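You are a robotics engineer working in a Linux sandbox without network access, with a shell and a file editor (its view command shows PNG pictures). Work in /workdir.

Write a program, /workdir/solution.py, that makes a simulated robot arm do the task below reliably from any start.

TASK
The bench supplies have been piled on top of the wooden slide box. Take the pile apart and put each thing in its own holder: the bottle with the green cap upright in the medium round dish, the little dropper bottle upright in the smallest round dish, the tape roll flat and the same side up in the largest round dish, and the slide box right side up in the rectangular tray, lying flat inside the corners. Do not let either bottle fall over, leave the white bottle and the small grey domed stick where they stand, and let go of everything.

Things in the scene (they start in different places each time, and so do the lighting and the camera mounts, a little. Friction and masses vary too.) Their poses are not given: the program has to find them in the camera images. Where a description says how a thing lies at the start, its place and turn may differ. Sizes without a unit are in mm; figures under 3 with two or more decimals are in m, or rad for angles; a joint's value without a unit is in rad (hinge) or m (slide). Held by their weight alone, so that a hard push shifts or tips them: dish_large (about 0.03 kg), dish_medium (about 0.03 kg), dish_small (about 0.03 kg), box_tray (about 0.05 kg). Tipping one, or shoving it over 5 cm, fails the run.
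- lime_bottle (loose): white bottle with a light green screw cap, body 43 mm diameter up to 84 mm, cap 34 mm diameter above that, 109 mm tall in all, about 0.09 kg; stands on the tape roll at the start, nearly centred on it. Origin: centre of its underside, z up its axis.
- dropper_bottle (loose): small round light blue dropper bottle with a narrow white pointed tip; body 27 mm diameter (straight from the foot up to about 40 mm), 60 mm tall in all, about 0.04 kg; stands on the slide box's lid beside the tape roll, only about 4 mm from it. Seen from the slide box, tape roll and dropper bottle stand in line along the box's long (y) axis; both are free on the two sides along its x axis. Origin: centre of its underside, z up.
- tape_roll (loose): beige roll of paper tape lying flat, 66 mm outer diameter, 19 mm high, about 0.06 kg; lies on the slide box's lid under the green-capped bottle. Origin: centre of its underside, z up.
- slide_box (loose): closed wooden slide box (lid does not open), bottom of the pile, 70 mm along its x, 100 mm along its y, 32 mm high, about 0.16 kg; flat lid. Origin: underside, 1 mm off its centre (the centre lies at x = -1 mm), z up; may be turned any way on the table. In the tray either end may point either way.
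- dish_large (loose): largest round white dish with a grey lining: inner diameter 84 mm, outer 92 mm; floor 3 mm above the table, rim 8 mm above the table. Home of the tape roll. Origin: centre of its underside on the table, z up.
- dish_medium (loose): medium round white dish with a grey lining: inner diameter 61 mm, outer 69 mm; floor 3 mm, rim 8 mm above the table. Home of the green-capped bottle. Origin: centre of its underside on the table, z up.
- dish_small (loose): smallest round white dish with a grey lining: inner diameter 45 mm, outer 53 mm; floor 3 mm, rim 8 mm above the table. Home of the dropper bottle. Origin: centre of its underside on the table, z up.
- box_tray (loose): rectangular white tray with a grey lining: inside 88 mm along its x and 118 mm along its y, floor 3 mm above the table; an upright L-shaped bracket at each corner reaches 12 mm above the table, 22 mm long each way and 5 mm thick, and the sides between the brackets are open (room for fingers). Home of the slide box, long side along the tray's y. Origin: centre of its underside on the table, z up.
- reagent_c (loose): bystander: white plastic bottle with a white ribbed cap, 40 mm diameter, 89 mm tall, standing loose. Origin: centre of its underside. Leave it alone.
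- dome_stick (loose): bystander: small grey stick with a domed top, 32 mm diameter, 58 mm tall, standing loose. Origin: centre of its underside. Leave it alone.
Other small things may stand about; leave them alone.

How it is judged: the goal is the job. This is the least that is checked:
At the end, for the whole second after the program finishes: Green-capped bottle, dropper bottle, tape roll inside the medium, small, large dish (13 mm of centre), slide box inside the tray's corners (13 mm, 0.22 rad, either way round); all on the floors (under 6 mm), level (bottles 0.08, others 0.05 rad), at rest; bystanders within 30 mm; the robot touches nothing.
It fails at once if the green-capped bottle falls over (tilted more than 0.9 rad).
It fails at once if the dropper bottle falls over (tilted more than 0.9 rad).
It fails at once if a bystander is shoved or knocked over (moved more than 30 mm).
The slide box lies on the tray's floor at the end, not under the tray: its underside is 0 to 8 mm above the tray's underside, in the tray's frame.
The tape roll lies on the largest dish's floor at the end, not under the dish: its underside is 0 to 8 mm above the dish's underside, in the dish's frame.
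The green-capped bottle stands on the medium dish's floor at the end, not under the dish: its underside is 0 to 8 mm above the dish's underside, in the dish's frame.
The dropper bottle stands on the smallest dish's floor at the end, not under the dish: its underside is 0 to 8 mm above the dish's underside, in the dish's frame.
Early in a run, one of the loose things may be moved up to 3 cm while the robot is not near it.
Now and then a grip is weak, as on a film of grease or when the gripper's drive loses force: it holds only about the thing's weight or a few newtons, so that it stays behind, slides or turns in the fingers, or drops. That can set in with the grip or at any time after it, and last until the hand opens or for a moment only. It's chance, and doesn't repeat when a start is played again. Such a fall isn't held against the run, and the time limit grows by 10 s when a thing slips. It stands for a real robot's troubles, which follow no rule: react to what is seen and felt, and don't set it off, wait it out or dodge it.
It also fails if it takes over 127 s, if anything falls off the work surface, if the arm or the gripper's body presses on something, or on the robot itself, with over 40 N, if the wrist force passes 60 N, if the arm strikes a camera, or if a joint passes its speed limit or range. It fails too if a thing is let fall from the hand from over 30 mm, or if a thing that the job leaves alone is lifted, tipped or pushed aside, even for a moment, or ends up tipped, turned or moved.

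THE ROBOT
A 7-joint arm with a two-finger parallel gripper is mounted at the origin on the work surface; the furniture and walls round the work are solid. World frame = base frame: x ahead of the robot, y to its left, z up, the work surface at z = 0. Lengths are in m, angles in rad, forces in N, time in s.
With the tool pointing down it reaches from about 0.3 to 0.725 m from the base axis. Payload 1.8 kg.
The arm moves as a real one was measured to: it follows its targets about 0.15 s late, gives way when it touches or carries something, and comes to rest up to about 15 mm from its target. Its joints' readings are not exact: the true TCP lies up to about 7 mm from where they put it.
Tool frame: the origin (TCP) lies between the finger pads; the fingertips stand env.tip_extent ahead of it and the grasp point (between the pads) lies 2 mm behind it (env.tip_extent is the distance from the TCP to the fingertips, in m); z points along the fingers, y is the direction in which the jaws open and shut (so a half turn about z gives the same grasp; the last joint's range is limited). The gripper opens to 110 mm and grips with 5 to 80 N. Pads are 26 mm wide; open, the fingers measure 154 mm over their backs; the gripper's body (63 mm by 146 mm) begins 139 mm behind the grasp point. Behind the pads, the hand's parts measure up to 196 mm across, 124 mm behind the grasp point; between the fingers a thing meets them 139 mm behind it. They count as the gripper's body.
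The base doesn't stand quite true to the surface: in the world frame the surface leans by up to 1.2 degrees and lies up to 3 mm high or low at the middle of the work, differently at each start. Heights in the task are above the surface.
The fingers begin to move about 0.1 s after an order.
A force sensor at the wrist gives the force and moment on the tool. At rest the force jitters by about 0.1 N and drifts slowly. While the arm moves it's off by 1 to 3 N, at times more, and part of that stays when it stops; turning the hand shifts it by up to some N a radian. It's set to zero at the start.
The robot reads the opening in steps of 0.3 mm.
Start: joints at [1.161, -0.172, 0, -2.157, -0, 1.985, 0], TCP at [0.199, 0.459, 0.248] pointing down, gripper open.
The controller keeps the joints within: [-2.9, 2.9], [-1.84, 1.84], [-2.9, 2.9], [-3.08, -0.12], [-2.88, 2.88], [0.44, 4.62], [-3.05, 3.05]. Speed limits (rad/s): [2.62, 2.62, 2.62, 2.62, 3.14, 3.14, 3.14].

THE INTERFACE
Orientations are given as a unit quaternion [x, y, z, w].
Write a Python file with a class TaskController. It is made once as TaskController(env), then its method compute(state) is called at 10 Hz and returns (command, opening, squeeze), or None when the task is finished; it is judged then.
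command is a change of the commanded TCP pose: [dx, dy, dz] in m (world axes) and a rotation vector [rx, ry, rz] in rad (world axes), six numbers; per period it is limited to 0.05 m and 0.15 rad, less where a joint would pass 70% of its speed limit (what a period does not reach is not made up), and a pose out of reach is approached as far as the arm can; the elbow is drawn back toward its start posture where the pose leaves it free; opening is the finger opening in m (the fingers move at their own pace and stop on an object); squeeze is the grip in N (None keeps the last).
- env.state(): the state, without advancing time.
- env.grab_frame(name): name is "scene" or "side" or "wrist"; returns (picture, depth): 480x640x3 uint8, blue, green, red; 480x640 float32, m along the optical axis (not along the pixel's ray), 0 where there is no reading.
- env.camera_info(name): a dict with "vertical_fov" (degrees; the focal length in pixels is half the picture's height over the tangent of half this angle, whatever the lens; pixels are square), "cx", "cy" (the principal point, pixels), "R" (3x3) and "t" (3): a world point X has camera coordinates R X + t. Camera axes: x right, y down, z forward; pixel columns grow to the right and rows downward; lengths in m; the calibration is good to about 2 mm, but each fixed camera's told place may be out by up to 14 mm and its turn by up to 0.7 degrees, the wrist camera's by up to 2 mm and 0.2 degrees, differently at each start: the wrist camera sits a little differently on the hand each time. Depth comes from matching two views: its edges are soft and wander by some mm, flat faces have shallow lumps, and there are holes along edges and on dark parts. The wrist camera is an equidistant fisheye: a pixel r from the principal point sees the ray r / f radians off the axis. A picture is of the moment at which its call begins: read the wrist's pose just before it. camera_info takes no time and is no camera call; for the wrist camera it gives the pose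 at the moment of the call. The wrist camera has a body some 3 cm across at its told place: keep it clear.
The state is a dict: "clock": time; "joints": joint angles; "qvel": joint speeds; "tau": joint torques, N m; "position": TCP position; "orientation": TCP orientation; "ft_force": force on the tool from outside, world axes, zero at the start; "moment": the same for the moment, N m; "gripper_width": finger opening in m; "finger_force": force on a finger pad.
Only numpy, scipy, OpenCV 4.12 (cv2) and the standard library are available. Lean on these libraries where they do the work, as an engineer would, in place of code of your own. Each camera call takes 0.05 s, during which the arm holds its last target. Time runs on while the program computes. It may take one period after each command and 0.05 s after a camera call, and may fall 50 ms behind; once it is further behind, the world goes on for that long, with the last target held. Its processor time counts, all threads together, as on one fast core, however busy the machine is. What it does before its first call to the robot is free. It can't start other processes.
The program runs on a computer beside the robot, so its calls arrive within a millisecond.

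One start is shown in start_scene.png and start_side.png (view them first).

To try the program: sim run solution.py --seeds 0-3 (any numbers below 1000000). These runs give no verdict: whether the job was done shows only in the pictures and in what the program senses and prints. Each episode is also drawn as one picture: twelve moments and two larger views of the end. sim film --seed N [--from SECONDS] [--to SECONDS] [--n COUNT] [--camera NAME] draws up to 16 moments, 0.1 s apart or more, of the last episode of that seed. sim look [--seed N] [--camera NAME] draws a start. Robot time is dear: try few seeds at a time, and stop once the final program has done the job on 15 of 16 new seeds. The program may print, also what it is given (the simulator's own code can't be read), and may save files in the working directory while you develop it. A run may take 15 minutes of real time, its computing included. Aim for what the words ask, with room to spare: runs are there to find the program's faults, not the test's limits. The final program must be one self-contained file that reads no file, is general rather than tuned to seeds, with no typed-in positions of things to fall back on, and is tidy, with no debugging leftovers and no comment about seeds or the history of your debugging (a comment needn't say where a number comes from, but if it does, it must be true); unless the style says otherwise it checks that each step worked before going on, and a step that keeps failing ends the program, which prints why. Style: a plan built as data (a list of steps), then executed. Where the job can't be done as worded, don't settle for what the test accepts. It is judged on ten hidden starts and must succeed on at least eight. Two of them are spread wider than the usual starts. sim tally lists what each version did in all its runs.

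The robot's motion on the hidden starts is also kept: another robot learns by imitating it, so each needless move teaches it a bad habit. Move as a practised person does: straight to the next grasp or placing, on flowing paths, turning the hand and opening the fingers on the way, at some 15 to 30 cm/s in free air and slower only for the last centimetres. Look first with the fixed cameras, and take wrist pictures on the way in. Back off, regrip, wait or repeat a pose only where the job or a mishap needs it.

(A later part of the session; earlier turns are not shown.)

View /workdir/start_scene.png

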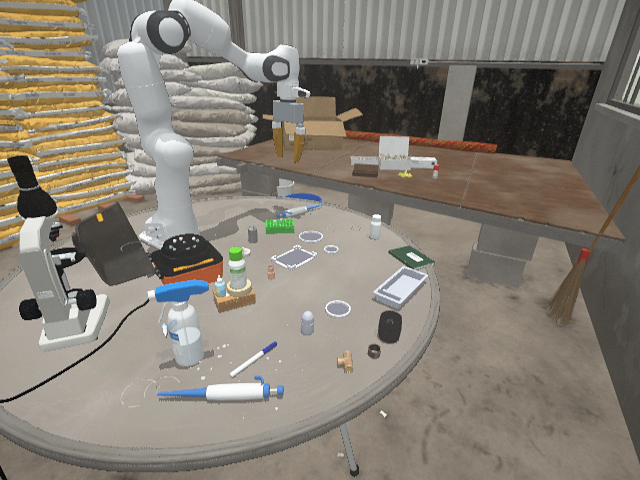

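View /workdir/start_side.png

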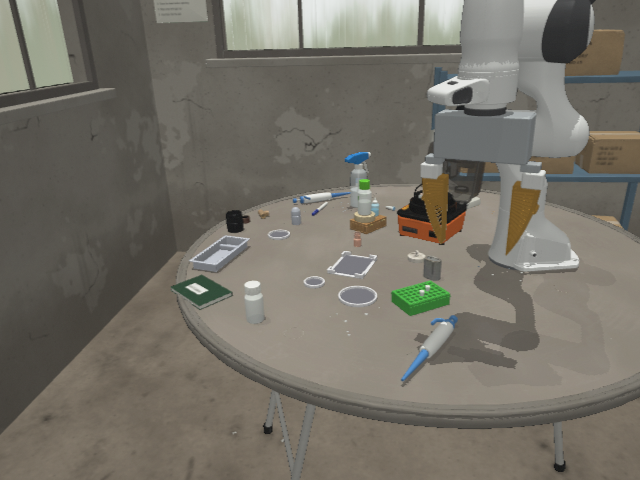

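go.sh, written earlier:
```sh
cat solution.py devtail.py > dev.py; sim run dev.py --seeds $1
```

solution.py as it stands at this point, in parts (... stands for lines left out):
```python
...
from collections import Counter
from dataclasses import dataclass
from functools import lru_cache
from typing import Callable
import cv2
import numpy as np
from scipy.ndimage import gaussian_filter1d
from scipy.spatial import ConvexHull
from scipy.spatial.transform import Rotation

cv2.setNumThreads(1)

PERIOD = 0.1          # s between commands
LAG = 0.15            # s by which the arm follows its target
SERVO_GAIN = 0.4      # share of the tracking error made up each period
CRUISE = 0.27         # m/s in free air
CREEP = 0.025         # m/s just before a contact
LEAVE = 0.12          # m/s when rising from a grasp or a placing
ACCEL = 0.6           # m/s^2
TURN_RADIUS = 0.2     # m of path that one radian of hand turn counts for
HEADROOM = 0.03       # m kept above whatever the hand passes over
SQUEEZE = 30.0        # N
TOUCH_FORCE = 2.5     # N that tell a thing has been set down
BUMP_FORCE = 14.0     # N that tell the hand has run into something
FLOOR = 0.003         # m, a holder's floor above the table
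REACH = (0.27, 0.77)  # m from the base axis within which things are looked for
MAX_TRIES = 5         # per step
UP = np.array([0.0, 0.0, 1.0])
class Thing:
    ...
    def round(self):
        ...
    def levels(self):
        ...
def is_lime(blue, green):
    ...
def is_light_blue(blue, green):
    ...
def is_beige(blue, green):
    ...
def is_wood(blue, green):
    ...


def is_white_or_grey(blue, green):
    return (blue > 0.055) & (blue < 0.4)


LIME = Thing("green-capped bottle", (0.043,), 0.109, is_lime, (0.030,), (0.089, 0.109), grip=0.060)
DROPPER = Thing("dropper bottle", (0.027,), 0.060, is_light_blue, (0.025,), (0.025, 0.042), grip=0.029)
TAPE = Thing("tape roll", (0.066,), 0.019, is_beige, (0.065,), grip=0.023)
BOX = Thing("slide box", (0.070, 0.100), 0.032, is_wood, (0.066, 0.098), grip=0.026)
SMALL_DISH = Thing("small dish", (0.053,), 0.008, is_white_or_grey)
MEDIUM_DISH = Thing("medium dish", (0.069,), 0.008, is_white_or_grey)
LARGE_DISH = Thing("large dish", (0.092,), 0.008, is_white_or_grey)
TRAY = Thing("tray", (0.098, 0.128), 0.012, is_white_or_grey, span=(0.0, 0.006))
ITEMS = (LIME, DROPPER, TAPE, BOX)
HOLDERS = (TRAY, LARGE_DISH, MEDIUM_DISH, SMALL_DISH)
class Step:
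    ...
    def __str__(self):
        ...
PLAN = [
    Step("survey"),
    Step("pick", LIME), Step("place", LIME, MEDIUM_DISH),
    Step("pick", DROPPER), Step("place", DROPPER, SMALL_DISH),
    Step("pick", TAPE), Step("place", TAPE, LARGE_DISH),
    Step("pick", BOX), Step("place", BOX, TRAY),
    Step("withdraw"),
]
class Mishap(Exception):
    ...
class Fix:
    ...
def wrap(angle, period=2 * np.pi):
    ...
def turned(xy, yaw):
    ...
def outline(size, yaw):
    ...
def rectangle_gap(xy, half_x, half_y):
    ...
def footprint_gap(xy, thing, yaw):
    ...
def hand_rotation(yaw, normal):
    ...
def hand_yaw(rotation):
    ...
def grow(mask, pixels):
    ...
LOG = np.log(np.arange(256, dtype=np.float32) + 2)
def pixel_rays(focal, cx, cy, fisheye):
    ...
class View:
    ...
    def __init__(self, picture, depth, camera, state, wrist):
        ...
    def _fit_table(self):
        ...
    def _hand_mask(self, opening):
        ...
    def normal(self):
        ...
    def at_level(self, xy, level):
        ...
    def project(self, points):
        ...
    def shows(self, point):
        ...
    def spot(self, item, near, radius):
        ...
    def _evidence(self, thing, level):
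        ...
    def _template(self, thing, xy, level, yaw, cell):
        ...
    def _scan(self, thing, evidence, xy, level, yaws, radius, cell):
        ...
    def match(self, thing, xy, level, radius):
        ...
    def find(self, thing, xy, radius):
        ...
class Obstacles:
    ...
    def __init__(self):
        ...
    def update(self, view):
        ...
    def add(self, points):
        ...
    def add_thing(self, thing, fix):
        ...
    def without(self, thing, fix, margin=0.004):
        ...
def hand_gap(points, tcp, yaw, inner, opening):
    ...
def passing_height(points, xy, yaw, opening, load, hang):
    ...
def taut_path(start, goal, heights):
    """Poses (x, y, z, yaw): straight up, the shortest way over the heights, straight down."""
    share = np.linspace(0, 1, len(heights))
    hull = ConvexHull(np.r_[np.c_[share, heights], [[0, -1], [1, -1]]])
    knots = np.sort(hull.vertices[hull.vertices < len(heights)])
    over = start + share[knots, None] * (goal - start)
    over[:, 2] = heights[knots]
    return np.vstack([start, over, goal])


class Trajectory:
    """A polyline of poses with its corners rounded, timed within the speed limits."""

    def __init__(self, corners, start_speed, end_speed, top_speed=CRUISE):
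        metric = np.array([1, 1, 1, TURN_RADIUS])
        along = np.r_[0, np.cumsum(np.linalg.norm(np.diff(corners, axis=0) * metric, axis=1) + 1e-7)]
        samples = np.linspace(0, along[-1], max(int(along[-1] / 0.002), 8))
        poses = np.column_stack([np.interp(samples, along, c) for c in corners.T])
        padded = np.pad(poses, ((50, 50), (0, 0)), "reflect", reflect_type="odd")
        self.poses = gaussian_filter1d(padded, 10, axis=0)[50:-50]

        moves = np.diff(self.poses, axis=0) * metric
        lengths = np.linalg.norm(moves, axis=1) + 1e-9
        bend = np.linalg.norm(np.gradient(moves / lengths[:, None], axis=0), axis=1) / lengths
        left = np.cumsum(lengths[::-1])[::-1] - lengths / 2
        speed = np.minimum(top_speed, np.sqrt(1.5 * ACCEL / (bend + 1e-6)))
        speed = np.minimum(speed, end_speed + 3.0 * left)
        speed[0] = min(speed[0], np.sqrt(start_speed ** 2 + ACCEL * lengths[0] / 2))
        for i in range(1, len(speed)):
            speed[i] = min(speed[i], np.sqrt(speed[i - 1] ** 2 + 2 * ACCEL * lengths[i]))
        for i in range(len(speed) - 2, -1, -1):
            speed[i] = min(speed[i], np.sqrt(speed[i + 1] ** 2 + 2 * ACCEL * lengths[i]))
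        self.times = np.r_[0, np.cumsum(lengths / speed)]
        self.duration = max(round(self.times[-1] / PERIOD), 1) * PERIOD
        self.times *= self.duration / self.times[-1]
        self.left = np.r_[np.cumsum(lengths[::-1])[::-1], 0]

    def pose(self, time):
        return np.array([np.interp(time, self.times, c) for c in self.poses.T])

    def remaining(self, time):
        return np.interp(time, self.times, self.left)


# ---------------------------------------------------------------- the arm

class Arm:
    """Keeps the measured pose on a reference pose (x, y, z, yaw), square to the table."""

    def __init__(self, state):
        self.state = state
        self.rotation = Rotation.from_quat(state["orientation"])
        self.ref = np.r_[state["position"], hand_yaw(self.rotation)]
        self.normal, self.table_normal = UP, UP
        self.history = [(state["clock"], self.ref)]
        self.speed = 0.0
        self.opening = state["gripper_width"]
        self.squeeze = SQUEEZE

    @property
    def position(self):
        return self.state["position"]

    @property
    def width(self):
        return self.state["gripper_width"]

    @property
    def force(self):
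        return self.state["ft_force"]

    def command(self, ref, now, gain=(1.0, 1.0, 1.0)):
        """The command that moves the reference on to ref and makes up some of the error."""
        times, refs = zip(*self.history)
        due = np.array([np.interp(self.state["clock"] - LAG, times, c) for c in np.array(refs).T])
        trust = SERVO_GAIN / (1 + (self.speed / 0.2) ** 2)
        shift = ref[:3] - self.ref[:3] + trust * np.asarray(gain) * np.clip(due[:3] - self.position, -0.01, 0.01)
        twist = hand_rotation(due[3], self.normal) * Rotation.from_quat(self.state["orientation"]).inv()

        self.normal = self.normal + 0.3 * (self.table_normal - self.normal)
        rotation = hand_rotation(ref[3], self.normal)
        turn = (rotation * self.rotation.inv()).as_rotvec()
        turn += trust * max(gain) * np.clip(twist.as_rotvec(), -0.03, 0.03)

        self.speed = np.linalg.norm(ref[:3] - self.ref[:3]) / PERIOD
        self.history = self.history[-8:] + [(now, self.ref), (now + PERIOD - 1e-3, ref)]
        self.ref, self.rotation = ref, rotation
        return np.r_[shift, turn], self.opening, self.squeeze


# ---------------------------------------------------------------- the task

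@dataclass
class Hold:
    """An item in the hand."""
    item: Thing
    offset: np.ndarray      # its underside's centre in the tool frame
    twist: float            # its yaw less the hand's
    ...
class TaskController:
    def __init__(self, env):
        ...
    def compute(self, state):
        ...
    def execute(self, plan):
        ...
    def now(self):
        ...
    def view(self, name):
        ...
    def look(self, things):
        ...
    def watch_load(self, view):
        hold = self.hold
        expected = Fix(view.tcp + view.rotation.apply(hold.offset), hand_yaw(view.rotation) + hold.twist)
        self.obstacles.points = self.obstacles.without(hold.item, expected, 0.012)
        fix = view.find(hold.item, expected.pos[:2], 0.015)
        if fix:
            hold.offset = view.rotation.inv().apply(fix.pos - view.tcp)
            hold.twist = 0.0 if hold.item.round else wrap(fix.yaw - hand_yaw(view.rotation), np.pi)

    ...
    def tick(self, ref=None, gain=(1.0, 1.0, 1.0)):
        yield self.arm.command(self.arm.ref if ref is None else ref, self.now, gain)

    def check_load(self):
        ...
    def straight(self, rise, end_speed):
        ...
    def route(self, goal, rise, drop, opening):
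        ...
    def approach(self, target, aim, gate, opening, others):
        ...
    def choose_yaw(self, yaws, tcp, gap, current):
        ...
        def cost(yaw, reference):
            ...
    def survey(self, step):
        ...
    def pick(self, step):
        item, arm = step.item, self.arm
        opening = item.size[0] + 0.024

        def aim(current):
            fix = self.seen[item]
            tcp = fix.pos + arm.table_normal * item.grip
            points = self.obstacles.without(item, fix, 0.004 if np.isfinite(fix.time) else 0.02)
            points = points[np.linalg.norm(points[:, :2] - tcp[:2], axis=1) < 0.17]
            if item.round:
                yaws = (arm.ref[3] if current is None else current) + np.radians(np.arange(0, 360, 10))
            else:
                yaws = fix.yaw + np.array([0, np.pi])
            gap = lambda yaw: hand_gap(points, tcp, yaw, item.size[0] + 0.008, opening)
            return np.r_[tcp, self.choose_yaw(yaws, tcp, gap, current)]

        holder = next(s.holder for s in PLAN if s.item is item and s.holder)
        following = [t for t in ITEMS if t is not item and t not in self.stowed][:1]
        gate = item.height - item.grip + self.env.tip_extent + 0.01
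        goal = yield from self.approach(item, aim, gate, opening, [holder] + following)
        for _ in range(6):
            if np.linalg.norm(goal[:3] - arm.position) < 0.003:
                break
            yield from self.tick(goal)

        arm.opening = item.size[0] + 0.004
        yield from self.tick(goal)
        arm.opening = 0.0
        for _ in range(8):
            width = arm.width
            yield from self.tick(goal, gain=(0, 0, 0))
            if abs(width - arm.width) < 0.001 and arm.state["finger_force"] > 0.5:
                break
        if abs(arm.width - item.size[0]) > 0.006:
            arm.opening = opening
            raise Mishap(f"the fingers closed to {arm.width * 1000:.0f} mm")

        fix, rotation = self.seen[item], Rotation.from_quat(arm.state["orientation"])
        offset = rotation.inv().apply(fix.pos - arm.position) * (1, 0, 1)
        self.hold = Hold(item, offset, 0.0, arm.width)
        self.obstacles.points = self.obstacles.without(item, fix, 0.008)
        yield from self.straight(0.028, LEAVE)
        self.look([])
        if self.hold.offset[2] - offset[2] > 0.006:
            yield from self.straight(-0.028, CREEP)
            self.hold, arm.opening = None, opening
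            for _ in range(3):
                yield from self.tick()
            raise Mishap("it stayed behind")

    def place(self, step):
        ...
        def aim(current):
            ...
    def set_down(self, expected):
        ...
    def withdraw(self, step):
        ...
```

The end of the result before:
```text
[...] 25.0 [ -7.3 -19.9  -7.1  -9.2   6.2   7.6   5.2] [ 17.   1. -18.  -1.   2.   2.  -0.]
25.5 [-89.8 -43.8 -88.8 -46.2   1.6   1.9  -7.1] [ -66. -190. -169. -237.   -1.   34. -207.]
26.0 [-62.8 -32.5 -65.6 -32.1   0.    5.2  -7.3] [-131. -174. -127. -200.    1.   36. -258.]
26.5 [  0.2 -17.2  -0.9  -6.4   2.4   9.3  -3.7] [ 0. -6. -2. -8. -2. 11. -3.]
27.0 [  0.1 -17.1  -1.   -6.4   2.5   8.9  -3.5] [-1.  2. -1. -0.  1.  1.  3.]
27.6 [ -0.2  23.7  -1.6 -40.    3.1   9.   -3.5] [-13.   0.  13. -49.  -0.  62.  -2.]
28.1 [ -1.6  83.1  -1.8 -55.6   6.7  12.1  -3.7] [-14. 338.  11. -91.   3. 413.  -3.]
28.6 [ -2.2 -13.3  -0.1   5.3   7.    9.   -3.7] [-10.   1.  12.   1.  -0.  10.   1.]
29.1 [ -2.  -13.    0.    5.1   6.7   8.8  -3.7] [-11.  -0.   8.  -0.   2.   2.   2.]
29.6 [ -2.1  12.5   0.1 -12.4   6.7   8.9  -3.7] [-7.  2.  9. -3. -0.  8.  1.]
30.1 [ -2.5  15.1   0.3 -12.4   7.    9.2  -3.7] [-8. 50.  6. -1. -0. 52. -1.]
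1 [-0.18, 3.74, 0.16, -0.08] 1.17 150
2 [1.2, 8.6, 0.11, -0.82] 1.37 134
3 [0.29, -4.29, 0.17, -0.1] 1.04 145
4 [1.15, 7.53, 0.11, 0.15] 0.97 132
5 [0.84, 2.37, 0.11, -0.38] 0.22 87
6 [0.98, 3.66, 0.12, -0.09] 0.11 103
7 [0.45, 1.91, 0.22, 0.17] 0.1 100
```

```bash
cd /workdir; python3 - <<'E'
s=open('solution.py').read()
def R(a,b):
    global s
    assert s.count(a)==1,a
    s=s.replace(a,b)
R("LAG = 0.15            # s by which the arm follows its target\nSERVO_GAIN = 0.4 ","LAG = 0.125           # s by which the arm follows its target once friction is made up for\nSERVO_GAIN = 0.25")
R("(0.025, 0.042)","(0.025, 0.040)")
R('''class Arm:
''','''# Modified Denavit-Hartenberg (a, d, alpha) of the links, and the flange's and TCP's distance from the last.
LINKS = [(0, 0.333, 0), (0, 0, -np.pi / 2), (0, 0.316, np.pi / 2), (0.0825, 0, np.pi / 2),
         (-0.0825, 0.384, -np.pi / 2), (0, 0, np.pi / 2), (0.088, 0, np.pi / 2)]
FLANGE, TOOL = 0.107, 0.3313
# The arm's give, as springs at the joints and at the flange, and the joint friction to make up for.
JOINT_STIFFNESS = np.diag([40.0, 30, 50, 25, 35, 25, 10])
FLANGE_STIFFNESS = np.diag([750.0, 750, 750, 15, 15, 15])
FRICTION = np.array([0.6, 0.95, 0.6, 0.95, 0.65, 0.8, 0.35])


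def jacobians(joints):
    """The Jacobians at the flange and at the TCP."""
    rotation, origin, axes, origins = Rotation.identity(), np.zeros(3), [], []
    for (a, d, alpha), angle in zip(LINKS, joints):
        origin = origin + rotation.apply([a, -d * np.sin(alpha), d * np.cos(alpha)])
        rotation = rotation * Rotation.from_euler("XZ", [alpha, angle])
        axes.append(rotation.apply(UP))
        origins.append(origin)
    return [np.c_[np.cross(axes, origin + length * axes[-1] - origins), axes].T for length in (FLANGE, TOOL)]


def friction_offset(state, twist):
    """The offset of the commanded pose that overcomes the joints' friction for a wanted TCP twist."""
    flange, tool = jacobians(state["joints"])
    inverse = np.linalg.pinv(tool, rcond=0.01)
    speeds = inverse @ twist + (np.eye(7) - inverse @ tool) @ state["qvel"]
    stiffness = flange.T @ FLANGE_STIFFNESS @ flange + JOINT_STIFFNESS
    return tool @ np.linalg.solve(stiffness, FRICTION * np.clip(speeds / 0.015, -1, 1))


class Arm:
''')
a=s.index("    def command(self"); b=s.index("# ---------------------------------------------------------------- the task")
s=s[:a]+'''    def command(self, ref, now, servo):
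        """The command that moves the reference on to ref; servo weighs the feedback along x, y, z."""
        times, refs = zip(*self.history)
        due = np.array([np.interp(self.state["clock"] - LAG, times, c) for c in np.array(refs).T])
        twist = hand_rotation(due[3], self.normal) * Rotation.from_quat(self.state["orientation"]).inv()
        error = np.r_[np.clip(due[:3] - self.position, -0.01, 0.01) * servo,
                      np.clip(twist.as_rotvec(), -0.03, 0.03) * max(servo)]

        self.normal = self.normal + 0.3 * (self.table_normal - self.normal)
        rotation = hand_rotation(ref[3], self.normal)
        step = np.r_[ref[:3] - self.ref[:3], (rotation * self.rotation.inv()).as_rotvec()]
        offset = friction_offset(self.state, step / PERIOD + 2.5 * error)
        command = step + offset - self.offset + SERVO_GAIN / (1 + (self.speed / 0.15) ** 2) * error

        self.speed = np.linalg.norm(step[:3]) / PERIOD
        self.history = self.history[-8:] + [(now, self.ref), (now + PERIOD - 1e-3, ref)]
        self.ref, self.rotation, self.offset = ref, rotation, offset
        return command, self.opening, self.squeeze


'''+s[b:]
R("        self.speed = 0.0\n","        self.speed = 0.0\n        self.offset = np.zeros(6)\n")
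s=s.replace("gain=(","servo=(").replace("self.now, gain)","self.now, servo)")
R("TURN_RADIUS = 0.2 ","TURN_RADIUS = 0.22")
R("""            hold.offset = view.rotation.inv().apply(fix.pos - view.tcp)
""","""            top = hold.item.levels[1]
            hold.offset = view.rotation.inv().apply(fix.pos + view.normal * top - view.tcp) - hold.up * top
""")
R("    twist: float            # its yaw","    up: np.ndarray          # its axis in the tool frame\n    twist: float            # its yaw")
R("Hold(item, offset, 0.0, arm.width)","Hold(item, offset, rotation.inv().apply(arm.table_normal), 0.0, arm.width)")
R("item.size[0]) > 0.006:","item.size[0] + 0.003) > 0.005:")
open('solution.py','w').write(s)
E
sh go.sh 0; cat log/2e*/log.txt | cut -c1-150 | grep ref | sed -n '27,125p;225,300p'
```

```text
seed 0: ran (32.25 s, 0.6 s of it while the program computed)
  peaks (forces smoothed over 0.04 s; joint_speed as a share of its limit): {'wrist_N': 7.78, 'joint_speed': 0.36}
  printed:
    LOG log/2e53c2
    7.8 placed green-capped bottle off 1.4 lvl 2.4 dyaw 0.000
    15.2 placed dropper bottle off 0.9 lvl 2.9 dyaw 0.000
    22.4 placed tape roll off 0.6 lvl 3.4 dyaw 0.000
    30.2 placed slide box off 2.1 lvl 3.7 dyaw -0.017
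    Everything is in its holder.
seed 0 drawn, picture: /workdir/pics/film_19_0.png
1 run
3.23 ref [425.7 -99.4 212.8] 1.16 err [-8.1 11.6 11.3] tilt [ 6. -6.  1.] F [ 0.8 -0.9  0.4] w 66.9 ff 0.0
3.38 ref [ 427.3 -103.6  196.2] 1.16 err [-3.7  1.5 18.3] tilt [ 8. -5.  2.] F [-0.4 -1.2 -0.8] w 66.9 ff 0.0
3.48 ref [ 427.6 -104.5  174.6] 1.16 err [-1.8 -0.6 29.7] tilt [7. 0. 4.] F [0.2 0.7 1.2] w 66.9 ff 0.0
3.58 ref [ 427.7 -104.6  157.3] 1.16 err [-0.3 -0.9 29.6] tilt [7. 2. 5.] F [ 0.3 -0.3  0.9] w 66.9 ff 0.0
3.68 ref [ 427.7 -104.7  144.5] 1.16 err [-1.  -1.  20.5] tilt [4. 7. 6.] F [ 0.1 -0.4 -0.3] w 66.9 ff 0.0
3.78 ref [ 427.7 -104.7  135. ] 1.16 err [-1.9 -1.1 11.3] tilt [ 0. 11.  5.] F [-0.  -0.4 -0.1] w 66.9 ff 0.0
3.88 ref [ 427.7 -104.7  127.9] 1.16 err [-1.4 -1.4  5.7] tilt [-3. 12.  5.] F [ 0.7  0.1 -1. ] w 66.9 ff 0.0
3.98 ref [ 427.7 -104.7  122.6] 1.16 err [-0.3 -1.8  3.1] tilt [-5. 10.  4.] F [-0.6  0.3  0.1] w 66.9 ff 0.0
4.08 ref [ 427.7 -104.7  118.7] 1.16 err [ 0.6 -2.   2.1] tilt [-5.  7.  3.] F [ 0.3 -0.6 -0.2] w 66.9 ff 0.0
4.18 ref [ 427.7 -104.7  115.8] 1.16 err [ 1.  -1.8  1.9] tilt [-4.  4.  2.] F [ 0.2 -0.6 -0.2] w 66.9 ff 0.0
4.28 ref [ 427.7 -104.7  115.8] 1.16 err [ 0.9 -1.4 -0.3] tilt [-2.  1.  1.] F [ 0.3  0.  -0.4] w 66.9 ff 0.0
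4.38 ref [ 427.7 -104.7  115.8] 1.16 err [-0.2 -0.7 -0.9] tilt [-0.  2.  0.] F [-0.9  0.3 -0.7] w 51.0 ff 0.0
4.48 ref [ 427.7 -104.7  115.8] 1.16 err [-0.1 -0.6 -0.3] tilt [-0.  1. -0.] F [-0.   0.2 -1.1] w 40.5 ff 30.0
4.58 ref [ 427.7 -104.7  115.8] 1.16 err [-0.  -0.8 -0.1] tilt [-0.  1. -0.] F [ 0.1  0.1 -1. ] w 40.5 ff 30.0
4.68 ref [ 427.7 -104.8  119.3] 1.16 err [-0.2 -0.8 -3.7] tilt [-0.  2. -1.] F [-0.4 -0.3 -1.1] w 40.5 ff 30.0
4.78 ref [ 427.7 -104.9  129.2] 1.16 err [  0.4  -0.7 -12.7] tilt [-1. -0. -2.] F [-0.6 -0.1 -2. ] w 40.5 ff 30.0
4.88 ref [ 427.7 -105.1  143.8] 1.16 err [  1.8  -1.3 -23. ] tilt [-5. -2. -1.] F [ 0.2 -0.5 -2. ] w 40.5 ff 30.0
5.03 ref [ 427.7 -103.6  160.1] 1.16 err [  4.4  -3.1 -21.9] tilt [-6. -4.  1.] F [ 0.9 -0.4 -1.6] w 40.5 ff 30.0
5.13 ref [427.6 -98.7 171.3] 1.16 err [  4.8  -7.3 -19.6] tilt [-3. -6.  3.] F [-1.6 -0.9 -3.1] w 40.5 ff 30.0
5.28 ref [427.9 -89.  174.3] 1.16 err [  3.4 -12.2  -2.2] tilt [-2. -8. 11.] F [ 1.  -1.1  0.2] w 40.5 ff 30.0
5.38 ref [427.8 -73.1 170.7] 1.16 err [  2.1 -20.9   7.5] tilt [  2. -10.  12.] F [-0.8 -0.9  0.2] w 40.5 ff 30.0
5.48 ref [427.4 -51.8 163.2] 1.16 err [  1.2 -27.5  14.4] tilt [ 9. -9. 12.] F [-0.8 -2.6  0.5] w 40.5 ff 30.0
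5.63 ref [426.2 -26.1 154. ] 1.16 err [ -1.  -23.   13.4] tilt [ 7. -1. 14.] F [-1.5  1.8 -1.1] w 40.5 ff 30.0
5.73 ref [425.4  -2.7 144.5] 1.16 err [ -1.7 -29.   15.7] tilt [ 6. -0. 13.] F [ 1.1 -1.8  1. ] w 40.5 ff 30.0
5.83 ref [425.   12.8 133.3] 1.16 err [ -1.9 -23.2  17.9] tilt [ 4. -0. 12.] F [ 0.7 -1.4 -0.8] w 40.5 ff 30.0
5.98 ref [425.4  20.3 118.5] 1.16 err [-3.2 -2.6 16. ] tilt [-0.  2. 13.] F [ 0.6  3.2 -0.5] w 40.5 ff 30.0
6.08 ref [425.6  22.2 105.5] 1.16 err [-3.   1.3 18.7] tilt [-1.  3. 10.] F [ 0.1  2.1 -0.7] w 40.5 ff 30.0
6.18 ref [425.6  22.7  95.9] 1.16 err [-2.6  1.5 16. ] tilt [-0.  2.  7.] F [-0.4 -0.1  0.3] w 40.5 ff 30.0
6.33 ref [425.6  23.   88.5] 1.16 err [-2.8  1.2  5.8] tilt [-0.  4.  2.] F [-1.2 -0.5 -1.2] w 40.5 ff 30.0
6.43 ref [425.6  23.1  83.1] 1.16 err [-1.6  1.   4.6] tilt [-0.  4. -1.] F [-0.5  0.1 -1.6] w 40.5 ff 30.0
6.53 ref [425.6  23.1  79.1] 1.16 err [-0.3  0.7  3.8] tilt [ 1.  2. -5.] F [-0.7 -0.6 -1. ] w 40.5 ff 30.0
6.63 ref [425.6  23.1  76.2] 1.16 err [0.2 0.1 2.9] tilt [ 0.  1. -7.] F [-0.2  0.2 -1.1] w 40.5 ff 30.0
6.73 ref [425.6  23.1  73.7] 1.16 err [ 0.4 -0.5  2.4] tilt [-1.  0. -8.] F [-0.1 -0.1 -0.9] w 40.5 ff 30.0
6.83 ref [425.6  23.2  71.2] 1.16 err [ 0.5 -0.9  2.6] tilt [-1. -1. -7.] F [ 0.1 -0.1 -0.8] w 40.5 ff 30.0
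6.93 ref [425.6  23.2  68.7] 1.16 err [ 0.4 -0.7  3. ] tilt [-0. -1. -6.] F [-0.   0.2 -0.4] w 40.5 ff 30.0
7.03 ref [425.6  23.2  66.2] 1.16 err [ 0.2 -0.   3.3] tilt [ 2. -2. -5.] F [ 0.3 -0.5 -0.8] w 40.5 ff 30.0
7.13 ref [425.6  23.3  63.7] 1.16 err [0.6 0.5 4.3] tilt [ 2. -3. -3.] F [-0.9  0.4  2.8] w 40.5 ff 30.0
7.23 ref [425.6  23.3  67. ] 1.16 err [0.6 0.4 1. ] tilt [ 2. -3. -2.] F [-1.   0.8  4.3] w 40.5 ff 30.0
7.33 ref [425.6  23.3  67. ] 1.16 err [0.8 0.4 1.1] tilt [ 1. -4. -2.] F [-0.1  0.4  0.3] w 40.5 ff 30.0
7.43 ref [425.6  23.3  67. ] 1.16 err [0.8 0.  1.1] tilt [ 1. -4. -3.] F [-0.1  0.3  0.1] w 55.6 ff 0.0
7.53 ref [425.6  23.2  70.1] 1.16 err [ 0.9 -0.3 -2. ] tilt [ 0. -4. -3.] F [ 0.2  0.2 -0.1] w 58.6 ff 0.0
7.63 ref [425.6  23.1  78.7] 1.16 err [  1.3  -0.3 -10.3] tilt [-0. -4. -3.] F [-0.2  0.1 -0.7] w 58.9 ff 0.0
7.73 ref [425.6  23.   92. ] 1.16 err [  2.5   0.1 -20.1] tilt [-0. -4. -3.] F [-0.5  0.9 -1.1] w 58.9 ff 0.0
7.88 ref [425.6  22.9 107.9] 1.16 err [  5.1   0.7 -21.1] tilt [ 1. -3. -2.] F [0.4 0.9 0.9] w 58.9 ff 0.0
7.98 ref [425.6  22.7 129.4] 1.16 err [  5.3   1.3 -30. ] tilt [ 3. -3. -3.] F [-1.5 -0.4 -1.1] w 58.9 ff 0.0
8.13 ref [425.8  20.5 148. ] 1.17 err [  5.2   4.  -22. ] tilt [ 6. -3. -9.] F [-0.4 -0.2  0.5] w 58.9 ff 0.0
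8.23 ref [426.4  14.2 158.8] 1.19 err [  3.7   9.4 -16. ] tilt [  7.  -5. -26.] F [-0.3  0.9  1.1] w 58.9 ff 0.0
8.33 ref [427.5   1.7 163.6] 1.23 err [ 1.4 17.6 -6. ] tilt [  7.  -6. -51.] F [ 0.2 -0.7  1.7] w 58.9 ff 0.0
8.48 ref [429.2 -16.4 164.4] 1.28 err [-1.5 20.3  5.4] tilt [  5.  -8. -72.] F [-0.9 -0.2  2.3] w 58.9 ff 0.0
8.58 ref [431.2 -38.2 163.6] 1.35 err [-3.9 29.1  6.1] tilt [   3.   -6. -105.] F [-0.2  1.6 -0.9] w 52.2 ff 0.0
8.68 ref [433.2 -60.3 161.9] 1.42 err [-6.1 32.4  5.4] tilt [   2.   -2. -120.] F [-0.3  0.1 -1.2] w 51.3 ff 0.0
8.83 ref [436.1 -85.8 162.6] 1.49 err [-6.6 24.2  1.5] tilt [   6.   -1. -106.] F [-0.6 -1.1 -1.6] w 51.0 ff 0.0
8.93 ref [ 438.5 -109.2  161.6] 1.55 err [-7.2 30.1  1.7] tilt [   4.   -0. -119.] F [-3.1  1.   0.4] w 51.0 ff 0.0
9.03 ref [ 440.3 -128.8  159.4] 1.61 err [-6.3 29.3  4.2] tilt [   4.   -2. -114.] F [-0.6 -0.6  3.3] w 51.0 ff 0.0
9.18 ref [ 441.5 -142.   154.1] 1.65 err [-4.6 10.4  7.9] tilt [  5.  -7. -72.] F [-0.7 -2.8  0.5] w 51.0 ff 0.0
9.28 ref [ 442.1 -148.8  143.2] 1.68 err [-4.4  6.  15.2] tilt [  3.  -4. -50.] F [-0.3 -1.1  0.9] w 51.0 ff 0.0
9.38 ref [ 442.4 -151.2  124.7] 1.68 err [-3.8  2.2 25.8] tilt [  1.  -3. -20.] F [-1.1 -1.   2. ] w 51.0 ff 0.0
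9.53 ref [ 442.3 -151.5  107.5] 1.68 err [-3.1 -0.5 21.1] tilt [ 2.  2. 10.] F [-0.5 -0.2 -0.9] w 51.0 ff 0.0
9.63 ref [ 442.3 -151.5   94.6] 1.68 err [-2.7 -0.7 18.8] tilt [ 1.  6. 17.] F [ 0.8 -1.   0.7] w 51.0 ff 0.0
9.73 ref [ 442.3 -151.5   85.1] 1.68 err [-2.3 -0.4 13.5] tilt [ 0.  7. 20.] F [-0.8 -0.1 -0.5] w 51.0 ff 0.0
9.83 ref [ 442.3 -151.5   78. ] 1.68 err [-2.  -0.2  8. ] tilt [-2.  8. 17.] F [-0.9  0.5 -0.3] w 51.0 ff 0.0
9.93 ref [ 442.3 -151.5   72.7] 1.68 err [-1.2 -0.2  4.1] tilt [-4.  8. 13.] F [-1.7  0.7 -1.1] w 51.0 ff 0.0
10.03 ref [ 442.3 -151.5   68.8] 1.68 err [-0.3 -0.6  2.2] tilt [-4.  6.  9.] F [-0.7  1.3 -1.2] w 51.0 ff 0.0
10.13 ref [ 442.3 -151.5   65.9] 1.68 err [ 0.4 -0.9  1.7] tilt [-4.  3.  6.] F [-0.4  0.4 -1. ] w 51.0 ff 0.0
10.23 ref [ 442.3 -151.5   65.9] 1.68 err [ 0.7 -1.  -0.4] tilt [-2.  1.  5.] F [-1.2  0.2 -0.3] w 51.0 ff 0.0
10.33 ref [ 442.3 -151.5   65.9] 1.68 err [ 0.2 -1.1 -0.8] tilt [-2.  2.  4.] F [-0.8 -0.2 -0.1] w 35.0 ff 0.0
10.43 ref [ 442.3 -151.5   65.9] 1.68 err [ 0.2 -1.1 -0.8] tilt [-2.  2.  4.] F [-0.7 -0.2  0.5] w 24.3 ff 30.0
10.53 ref [ 442.3 -151.5   65.9] 1.68 err [ 0.2 -1.1 -0.8] tilt [-2.  2.  4.] F [-0.8 -0.   0.4] w 24.3 ff 30.0
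10.63 ref [ 442.3 -151.5   69.4] 1.68 err [ 0.2 -1.1 -4.3] tilt [-2.  2.  4.] F [-0.8 -0.1  0.5] w 24.3 ff 30.0
10.73 ref [ 442.3 -151.6   79.3] 1.68 err [  0.7  -1.  -13.5] tilt [-2.  0.  4.] F [-1.  -0.3 -1.2] w 24.3 ff 30.0
10.83 ref [ 442.3 -151.7   93.9] 1.68 err [  2.7  -0.9 -23.3] tilt [-1. -3.  5.] F [-1.5 -0.5 -2.2] w 24.3 ff 30.0
10.98 ref [ 442.5 -145.7  110. ] 1.68 err [  5.8  -6.3 -21.2] tilt [ 4. -8.  6.] F [-0.3 -0.9 -0.3] w 24.3 ff 30.0
11.08 ref [ 442.9 -132.2  124. ] 1.68 err [  5.7 -16.9 -21.4] tilt [ 7. -9.  9.] F [-0.9 -2.4 -1.8] w 24.3 ff 30.0
11.23 ref [ 443.6 -110.3  136.2] 1.68 err [  4.2 -21.7 -12.5] tilt [11. -9. 13.] F [-1.6  1.2  0.6] w 24.3 ff 30.0
11.33 ref [444.4 -86.1 148.1] 1.68 err [  3.1 -30.8 -13.1] tilt [11. -8. 13.] F [-2.5 -2.  -0.5] w 24.3 ff 30.0
11.43 ref [445.1 -61.9 159.8] 1.68 err [  2.5 -33.4 -14.4] tilt [ 9. -4. 14.] F [-0.6 -2.6 -2.8] w 24.3 ff 30.0
11.58 ref [445.7 -37.2 170.5] 1.68 err [  2.3 -21.3  -9.4] tilt [ 0. -3. 19.] F [-1.5  2.5 -0.4] w 24.3 ff 30.0
11.68 ref [446.4 -11.1 176.6] 1.68 err [  0.9 -30.6  -7.2] tilt [-2. -6. 16.] F [-1.  -2.6  1.5] w 24.3 ff 30.0
11.78 ref [447.1  15.8 177.9] 1.68 err [ -0.5 -36.4  -1.7] tilt [ 1. -8. 13.] F [-0.6 -3.2  0.5] w 24.3 ff 30.0
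11.93 ref [447.9  42.7 177.2] 1.68 err [ -1.9 -24.4   4. ] tilt [  0. -12.  14.] F [0.9 0.3 0.3] w 24.3 ff 30.0
12.03 ref [448.7  69.5 174.1] 1.68 err [ -4.  -32.2   6.5] tilt [ -2. -11.  13.] F [-1.4 -1.9 -1.1] w 24.3 ff 30.0
12.13 ref [449.4  95.6 167.6] 1.68 err [ -5.6 -37.1  11.3] tilt [-3. -8. 11.] F [-1.  -1.5 -1. ] w 24.3 ff 30.0
12.28 ref [450.2 121.3 159.9] 1.68 err [ -3.7 -25.3  13.2] tilt [-4. -8. 12.] F [-0.8  2.4 -0.7] w 24.3 ff 30.0
12.38 ref [450.9 147.  151.9] 1.68 err [ -3.5 -32.8  14.6] tilt [-4. -6. 10.] F [-1.4  0.  -0.9] w 24.3 ff 30.0
12.48 ref [451.6 172.7 143.9] 1.68 err [ -3.2 -37.3  14.8] tilt [-3. -5.  8.] F [-1.9  0.4  0.3] w 24.3 ff 30.0
12.63 ref [454.7 199.3 138.9] 1.68 err [ -6.6 -25.3   7.7] tilt [ 1. -4.  8.] F [-2.3  2.5  0. ] w 24.3 ff 30.0
12.73 ref [457.8 225.9 134. ] 1.68 err [ -8.7 -32.9   7.7] tilt [ 3. -2.  6.] F [-1.7 -1.7 -0.3] w 24.3 ff 30.0
12.83 ref [460.9 252.5 129. ] 1.68 err [ -8.1 -38.4   9.9] tilt [ 2. -5.  5.] F [-2.4 -0.8  0.7] w 24.3 ff 30.0
12.98 ref [463.7 279.2 123.8] 1.68 err [ -7.3 -26.6   9.6] tilt [ 3. -8.  6.] F [-1.2  0.5  0.4] w 24.3 ff 30.0
13.08 ref [466.7 305.8 118.7] 1.68 err [ -8.  -34.2   9.9] tilt [ 2. -6.  5.] F [ 0.7 -0.7 -0.1] w 24.3 ff 30.0
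13.18 ref [469.4 329.3 113.4] 1.68 err [ -7.3 -35.9  10.9] tilt [ 2. -7.  4.] F [-0.7 -0.3  0.3] w 24.3 ff 30.0
13.33 ref [471.3 345.9 105.4] 1.68 err [ -5.5 -15.6  11.4] tilt [ 6. -8.  4.] F [-0.6  2.1 -0.1] w 24.3 ff 30.0
13.43 ref [472.2 353.9  92.3] 1.68 err [-4.5 -9.  17.6] tilt [ 6. -4.  3.] F [-1.5  1.4  1.3] w 24.3 ff 30.0
13.53 ref [472.4 356.   79.1] 1.68 err [-2.7 -2.2 21. ] tilt [4. 0. 1.] F [-1.1  2.7 -0.2] w 24.3 ff 30.0
13.68 ref [473. 356.  69.] 1.68 err [-2.   1.4  9. ] tilt [ 0.  5. -2.] F [-0.2  0.6 -1.3] w 24.3 ff 30.0
13.78 ref [473.2 356.   61.6] 1.68 err [-1.   0.9  5.6] tilt [-1.  7. -3.] F [-1.1 -0.3 -0.2] w 24.3 ff 30.0
13.88 ref [473.3 355.9  56.1] 1.68 err [0.7 0.3 3.9] tilt [-1.  6. -4.] F [-1.5 -0.7 -1. ] w 24.3 ff 30.0
13.98 ref [473.4 355.9  52.1] 1.68 err [1.6 0.8 3.2] tilt [-0.  5. -4.] F [-1.3 -0.1  0.6] w 24.3 ff 30.0
14.08 ref [473.4 355.9  49.1] 1.68 err [1.7 1.7 3. ] tilt [ 1.  5. -3.] F [-1.   0.5  0.4] w 24.3 ff 30.0
25.03 ref [ 435.8 -117.1   31.5] 1.83 err [-0.4 -0.5 -1.5] tilt [-0.  1. 11.] F [-0.9  0.1 -0.9] w 67.8 ff 30.0
25.13 ref [ 435.8 -117.1   31.5] 1.83 err [-0.4 -0.4 -1.5] tilt [-0.  1. 11.] F [-1.1 -0.1 -0.8] w 67.8 ff 30.0
25.23 ref [ 435.8 -117.2   35. ] 1.83 err [-0.4 -0.4 -5. ] tilt [-0.  1. 11.] F [-1.1 -0.4 -0.6] w 67.8 ff 30.0
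25.33 ref [ 435.8 -117.2   44.9] 1.83 err [  0.1  -0.4 -14.4] tilt [-0.  0. 11.] F [-1.9 -0.1 -2.3] w 67.8 ff 30.0
25.43 ref [ 435.8 -117.4   59.5] 1.83 err [  2.2  -0.3 -24.9] tilt [ 0. -1.  9.] F [-1.9  0.4 -3.2] w 67.8 ff 30.0
25.58 ref [ 437.4 -114.    76.5] 1.82 err [  4.7  -3.8 -24.3] tilt [ 4. -3. 15.] F [ 0.7 -1.2 -2.5] w 67.8 ff 30.0
25.68 ref [ 441.5 -105.7   97.5] 1.80 err [  2.1  -9.8 -31. ] tilt [ 6. -5. 31.] F [-3.7 -1.  -2.1] w 67.8 ff 30.0
25.83 ref [447.2 -93.4 119.4] 1.76 err [  0.4 -11.3 -25.3] tilt [ 9. -7. 51.] F [-0.4 -0.4 -0. ] w 67.8 ff 30.0
25.93 ref [453.5 -80.3 140.9] 1.73 err [ -3.3 -16.  -28.9] tilt [ 9. -9. 65.] F [-1.7 -1.1 -2.1] w 67.8 ff 30.0
26.03 ref [460.3 -66.4 160.4] 1.69 err [ -5.7 -18.6 -28.3] tilt [ 7. -9. 71.] F [-1.6 -2.3 -1.4] w 67.8 ff 30.0
26.18 ref [467.9 -51.2 171.3] 1.66 err [ -4.4 -13.6  -7.8] tilt [  1. -12.  56.] F [-1.1  0.5 -0.2] w 67.8 ff 30.0
26.28 ref [477.7 -31.3 174.8] 1.61 err [-10.7 -23.4   0.3] tilt [ -1. -13.  75.] F [-2.3 -0.1  0.1] w 67.8 ff 30.0
26.38 ref [488.3  -9.6 173.9] 1.56 err [-15.7 -30.7   6.5] tilt [ -0. -15.  90.] F [-1.7 -4.2 -0.6] w 67.8 ff 30.0
26.53 ref [498.8  11.9 171.3] 1.50 err [-13.5 -21.6   8.3] tilt [ -3. -14.  88.] F [-0.   2.2 -2.3] w 67.8 ff 30.0
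26.63 ref [509.3  33.4 168. ] 1.44 err [-17.2 -26.4   7.8] tilt [ -3.  -9. 100.] F [-1.9  1.2 -0.8] w 67.8 ff 30.0
26.73 ref [519.8  54.9 164.5] 1.38 err [-18.4 -29.4   7.6] tilt [ -1.  -7. 101.] F [-1.6 -2.2 -1.5] w 67.8 ff 30.0
26.88 ref [530.2  76.3 161. ] 1.32 err [-14.1 -18.8   5.9] tilt [ 2. -6. 85.] F [-1.2  2.7 -1.8] w 67.8 ff 30.0
26.98 ref [540.6  97.7 157.4] 1.26 err [-16.8 -25.4   6.1] tilt [ 0. -3. 95.] F [-2.4 -2.  -1.6] w 67.8 ff 30.0
27.08 ref [551.  119.2 153.9] 1.21 err [-17.9 -30.    7.1] tilt [-1. -4. 95.] F [ 1.3 -1.9 -1.2] w 67.8 ff 30.0
27.23 ref [561.4 140.3 150.4] 1.16 err [-13.2 -19.5   6.2] tilt [-1. -7. 69.] F [ 0.4  1.9 -2.2] w 67.8 ff 30.0
27.33 ref [571.9 161.6 146.8] 1.10 err [-15.2 -24.7   6. ] tilt [ 1. -7. 80.] F [ 0.2  0.5 -2.8] w 67.8 ff 30.0
27.43 ref [582.3 183.  143.3] 1.05 err [-16.  -28.7   6.6] tilt [ 3. -8. 84.] F [-0.3 -1.7 -1.1] w 67.8 ff 30.0
27.63 ref [594.4 202.9 129.7] 0.98 err [-11.6 -11.5  13.4] tilt [ 6. -3. 65.] F [-0.7  2.3  0.3] w 67.8 ff 30.0
27.73 ref [605.5 223.8 122.1] 0.93 err [-16.  -24.6  15.1] tilt [ 5. -2. 82.] F [-0.2 -1.7 -1.2] w 67.8 ff 30.0
27.83 ref [616.2 245.  117. ] 0.87 err [-18.2 -32.2  12.1] tilt [ 6. -0. 85.] F [-0.4 -1.  -1. ] w 67.8 ff 30.0
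28.03 ref [627.2 266.6 112.6] 0.82 err [-12.1 -12.9   2.2] tilt [12.  3. 49.] F [ 1.3  2.6 -1.4] w 67.8 ff 30.0
28.13 ref [636.3 284.9 108.3] 0.78 err [-14.6 -21.9   3.4] tilt [10.  6. 59.] F [ 0.6  0.  -2.2] w 67.8 ff 30.0
28.23 ref [642.3 297.1 100.9] 0.75 err [-11.4 -21.3  10.1] tilt [10.  5. 47.] F [-0.3 -0.4 -1.4] w 67.8 ff 30.0
28.44 ref [644.9 302.9  88.2] 0.74 err [-1.6 -0.2 11.5] tilt [ 7.  7. -2.] F [-1.   0.7 -1.4] w 67.8 ff 30.0
28.54 ref [645.5 304.3  75.1] 0.74 err [ 0.6  0.  16.4] tilt [  3.  10. -13.] F [ 0.7 -0.2 -0.7] w 67.8 ff 30.0
28.64 ref [645.7 304.6  65.3] 0.74 err [ 1.5 -0.9 14.8] tilt [ -0.  14. -16.] F [ 0.5 -0.4 -1.5] w 67.8 ff 30.0
28.85 ref [645.9 304.5  57.9] 0.74 err [2.4 0.4 0.9] tilt [ -0.  15. -16.] F [ 0.5 -0.7 -2.9] w 67.8 ff 30.0
28.95 ref [646.  304.4  52.5] 0.74 err [3.2 1.  4.1] tilt [  0.  13. -16.] F [ 1.1  0.4 -1. ] w 67.8 ff 30.0
29.05 ref [646.  304.4  48.6] 0.74 err [3.3 0.9 5.6] tilt [  0.   9. -16.] F [ 1.   0.2 -0.8] w 67.8 ff 30.0
29.15 ref [646.  304.4  45.6] 0.74 err [2.6 0.7 4.7] tilt [ -1.   7. -15.] F [ 1.3 -0.7 -1.3] w 67.8 ff 30.0
29.25 ref [646.  304.4  43.1] 0.74 err [1.4 0.8 3.3] tilt [ -1.   5. -14.] F [ 0.2 -0.2 -1.6] w 67.8 ff 30.0
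29.35 ref [646.1 304.5  40.6] 0.74 err [0.7 0.6 2.7] tilt [ -1.   2. -13.] F [ 0.5  0.2 -0.7] w 67.8 ff 30.0
29.45 ref [646.1 304.5  38.1] 0.74 err [ 0.5 -0.   2.8] tilt [ -2.  -0. -13.] F [ 0.6 -0.  -1.2] w 67.8 ff 30.0
29.55 ref [646.1 304.5  35.6] 0.74 err [ 0.4 -0.6  3.4] tilt [ -3.  -2. -11.] F [-0.8 -0.5  4.2] w 67.8 ff 30.0
29.65 ref [646.1 304.5  38. ] 0.74 err [ 0.5 -0.5  1. ] tilt [-3. -3. -8.] F [0.4 0.1 1.7] w 67.8 ff 30.0
29.75 ref [646.1 304.5  38. ] 0.74 err [ 0.5 -0.5  1. ] tilt [-3. -3. -9.] F [0.5 0.6 0.9] w 67.8 ff 30.0
29.85 ref [646.1 304.5  38. ] 0.74 err [ 0.8 -1.2  0.9] tilt [-5. -4. -9.] F [ 0.9  0.4 -0.6] w 82.6 ff 0.0
29.95 ref [646.1 304.5  41.1] 0.74 err [ 0.9 -1.6 -2.4] tilt [-7. -5. -9.] F [ 0.5  0.1 -0.3] w 85.7 ff 0.0
30.05 ref [646.  304.4  49.7] 0.74 err [  1.2  -1.  -10.4] tilt [-6. -5. -6.] F [ 0.6 -0.1 -0.9] w 86.0 ff 0.0
30.15 ref [645.9 304.2  63. ] 0.74 err [  3.    0.4 -19.3] tilt [-1. -8. -4.] F [-0.4 -0.3 -0.7] w 86.0 ff 0.0
30.35 ref [645.8 304.   78.8] 0.74 err [  5.    1.9 -13.4] tilt [  5. -10.  -1.] F [ 1.1  0.  -0.4] w 86.0 ff 0.0
30.45 ref [645.6 303.8  92.7] 0.74 err [  4.    1.7 -18.3] tilt [ 4. -8. -0.] F [ 0.3 -0.4 -1.4] w 86.0 ff 0.0
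30.55 ref [645.6 303.6 102.8] 0.74 err [  3.6   1.8 -16.4] tilt [ 4. -7.  0.] F [ 0.6 -1.  -0.3] w 86.0 ff 0.0
30.65 ref [645.5 303.5 110.3] 0.74 err [  3.4   1.4 -10.1] tilt [ 4. -7. -0.] F [ 0.  -0.4 -0.1] w 86.0 ff 0.0
30.75 ref [645.5 303.4 115.8] 0.74 err [ 2.3  0.6 -4.2] tilt [ 1. -7. -0.] F [-0.7  0.7  0.9] w 86.0 ff 0.0
30.85 ref [645.4 303.4 119.9] 0.74 err [ 0.8 -0.2 -1.3] tilt [-1. -5. -1.] F [0.7 0.5 0.7] w 86.0 ff 0.0
30.95 ref [645.4 303.3 122.9] 0.74 err [-0.4 -0.6 -1.1] tilt [-2. -2. -0.] F [ 0.2 -0.3  1.2] w 86.0 ff 0.0
```

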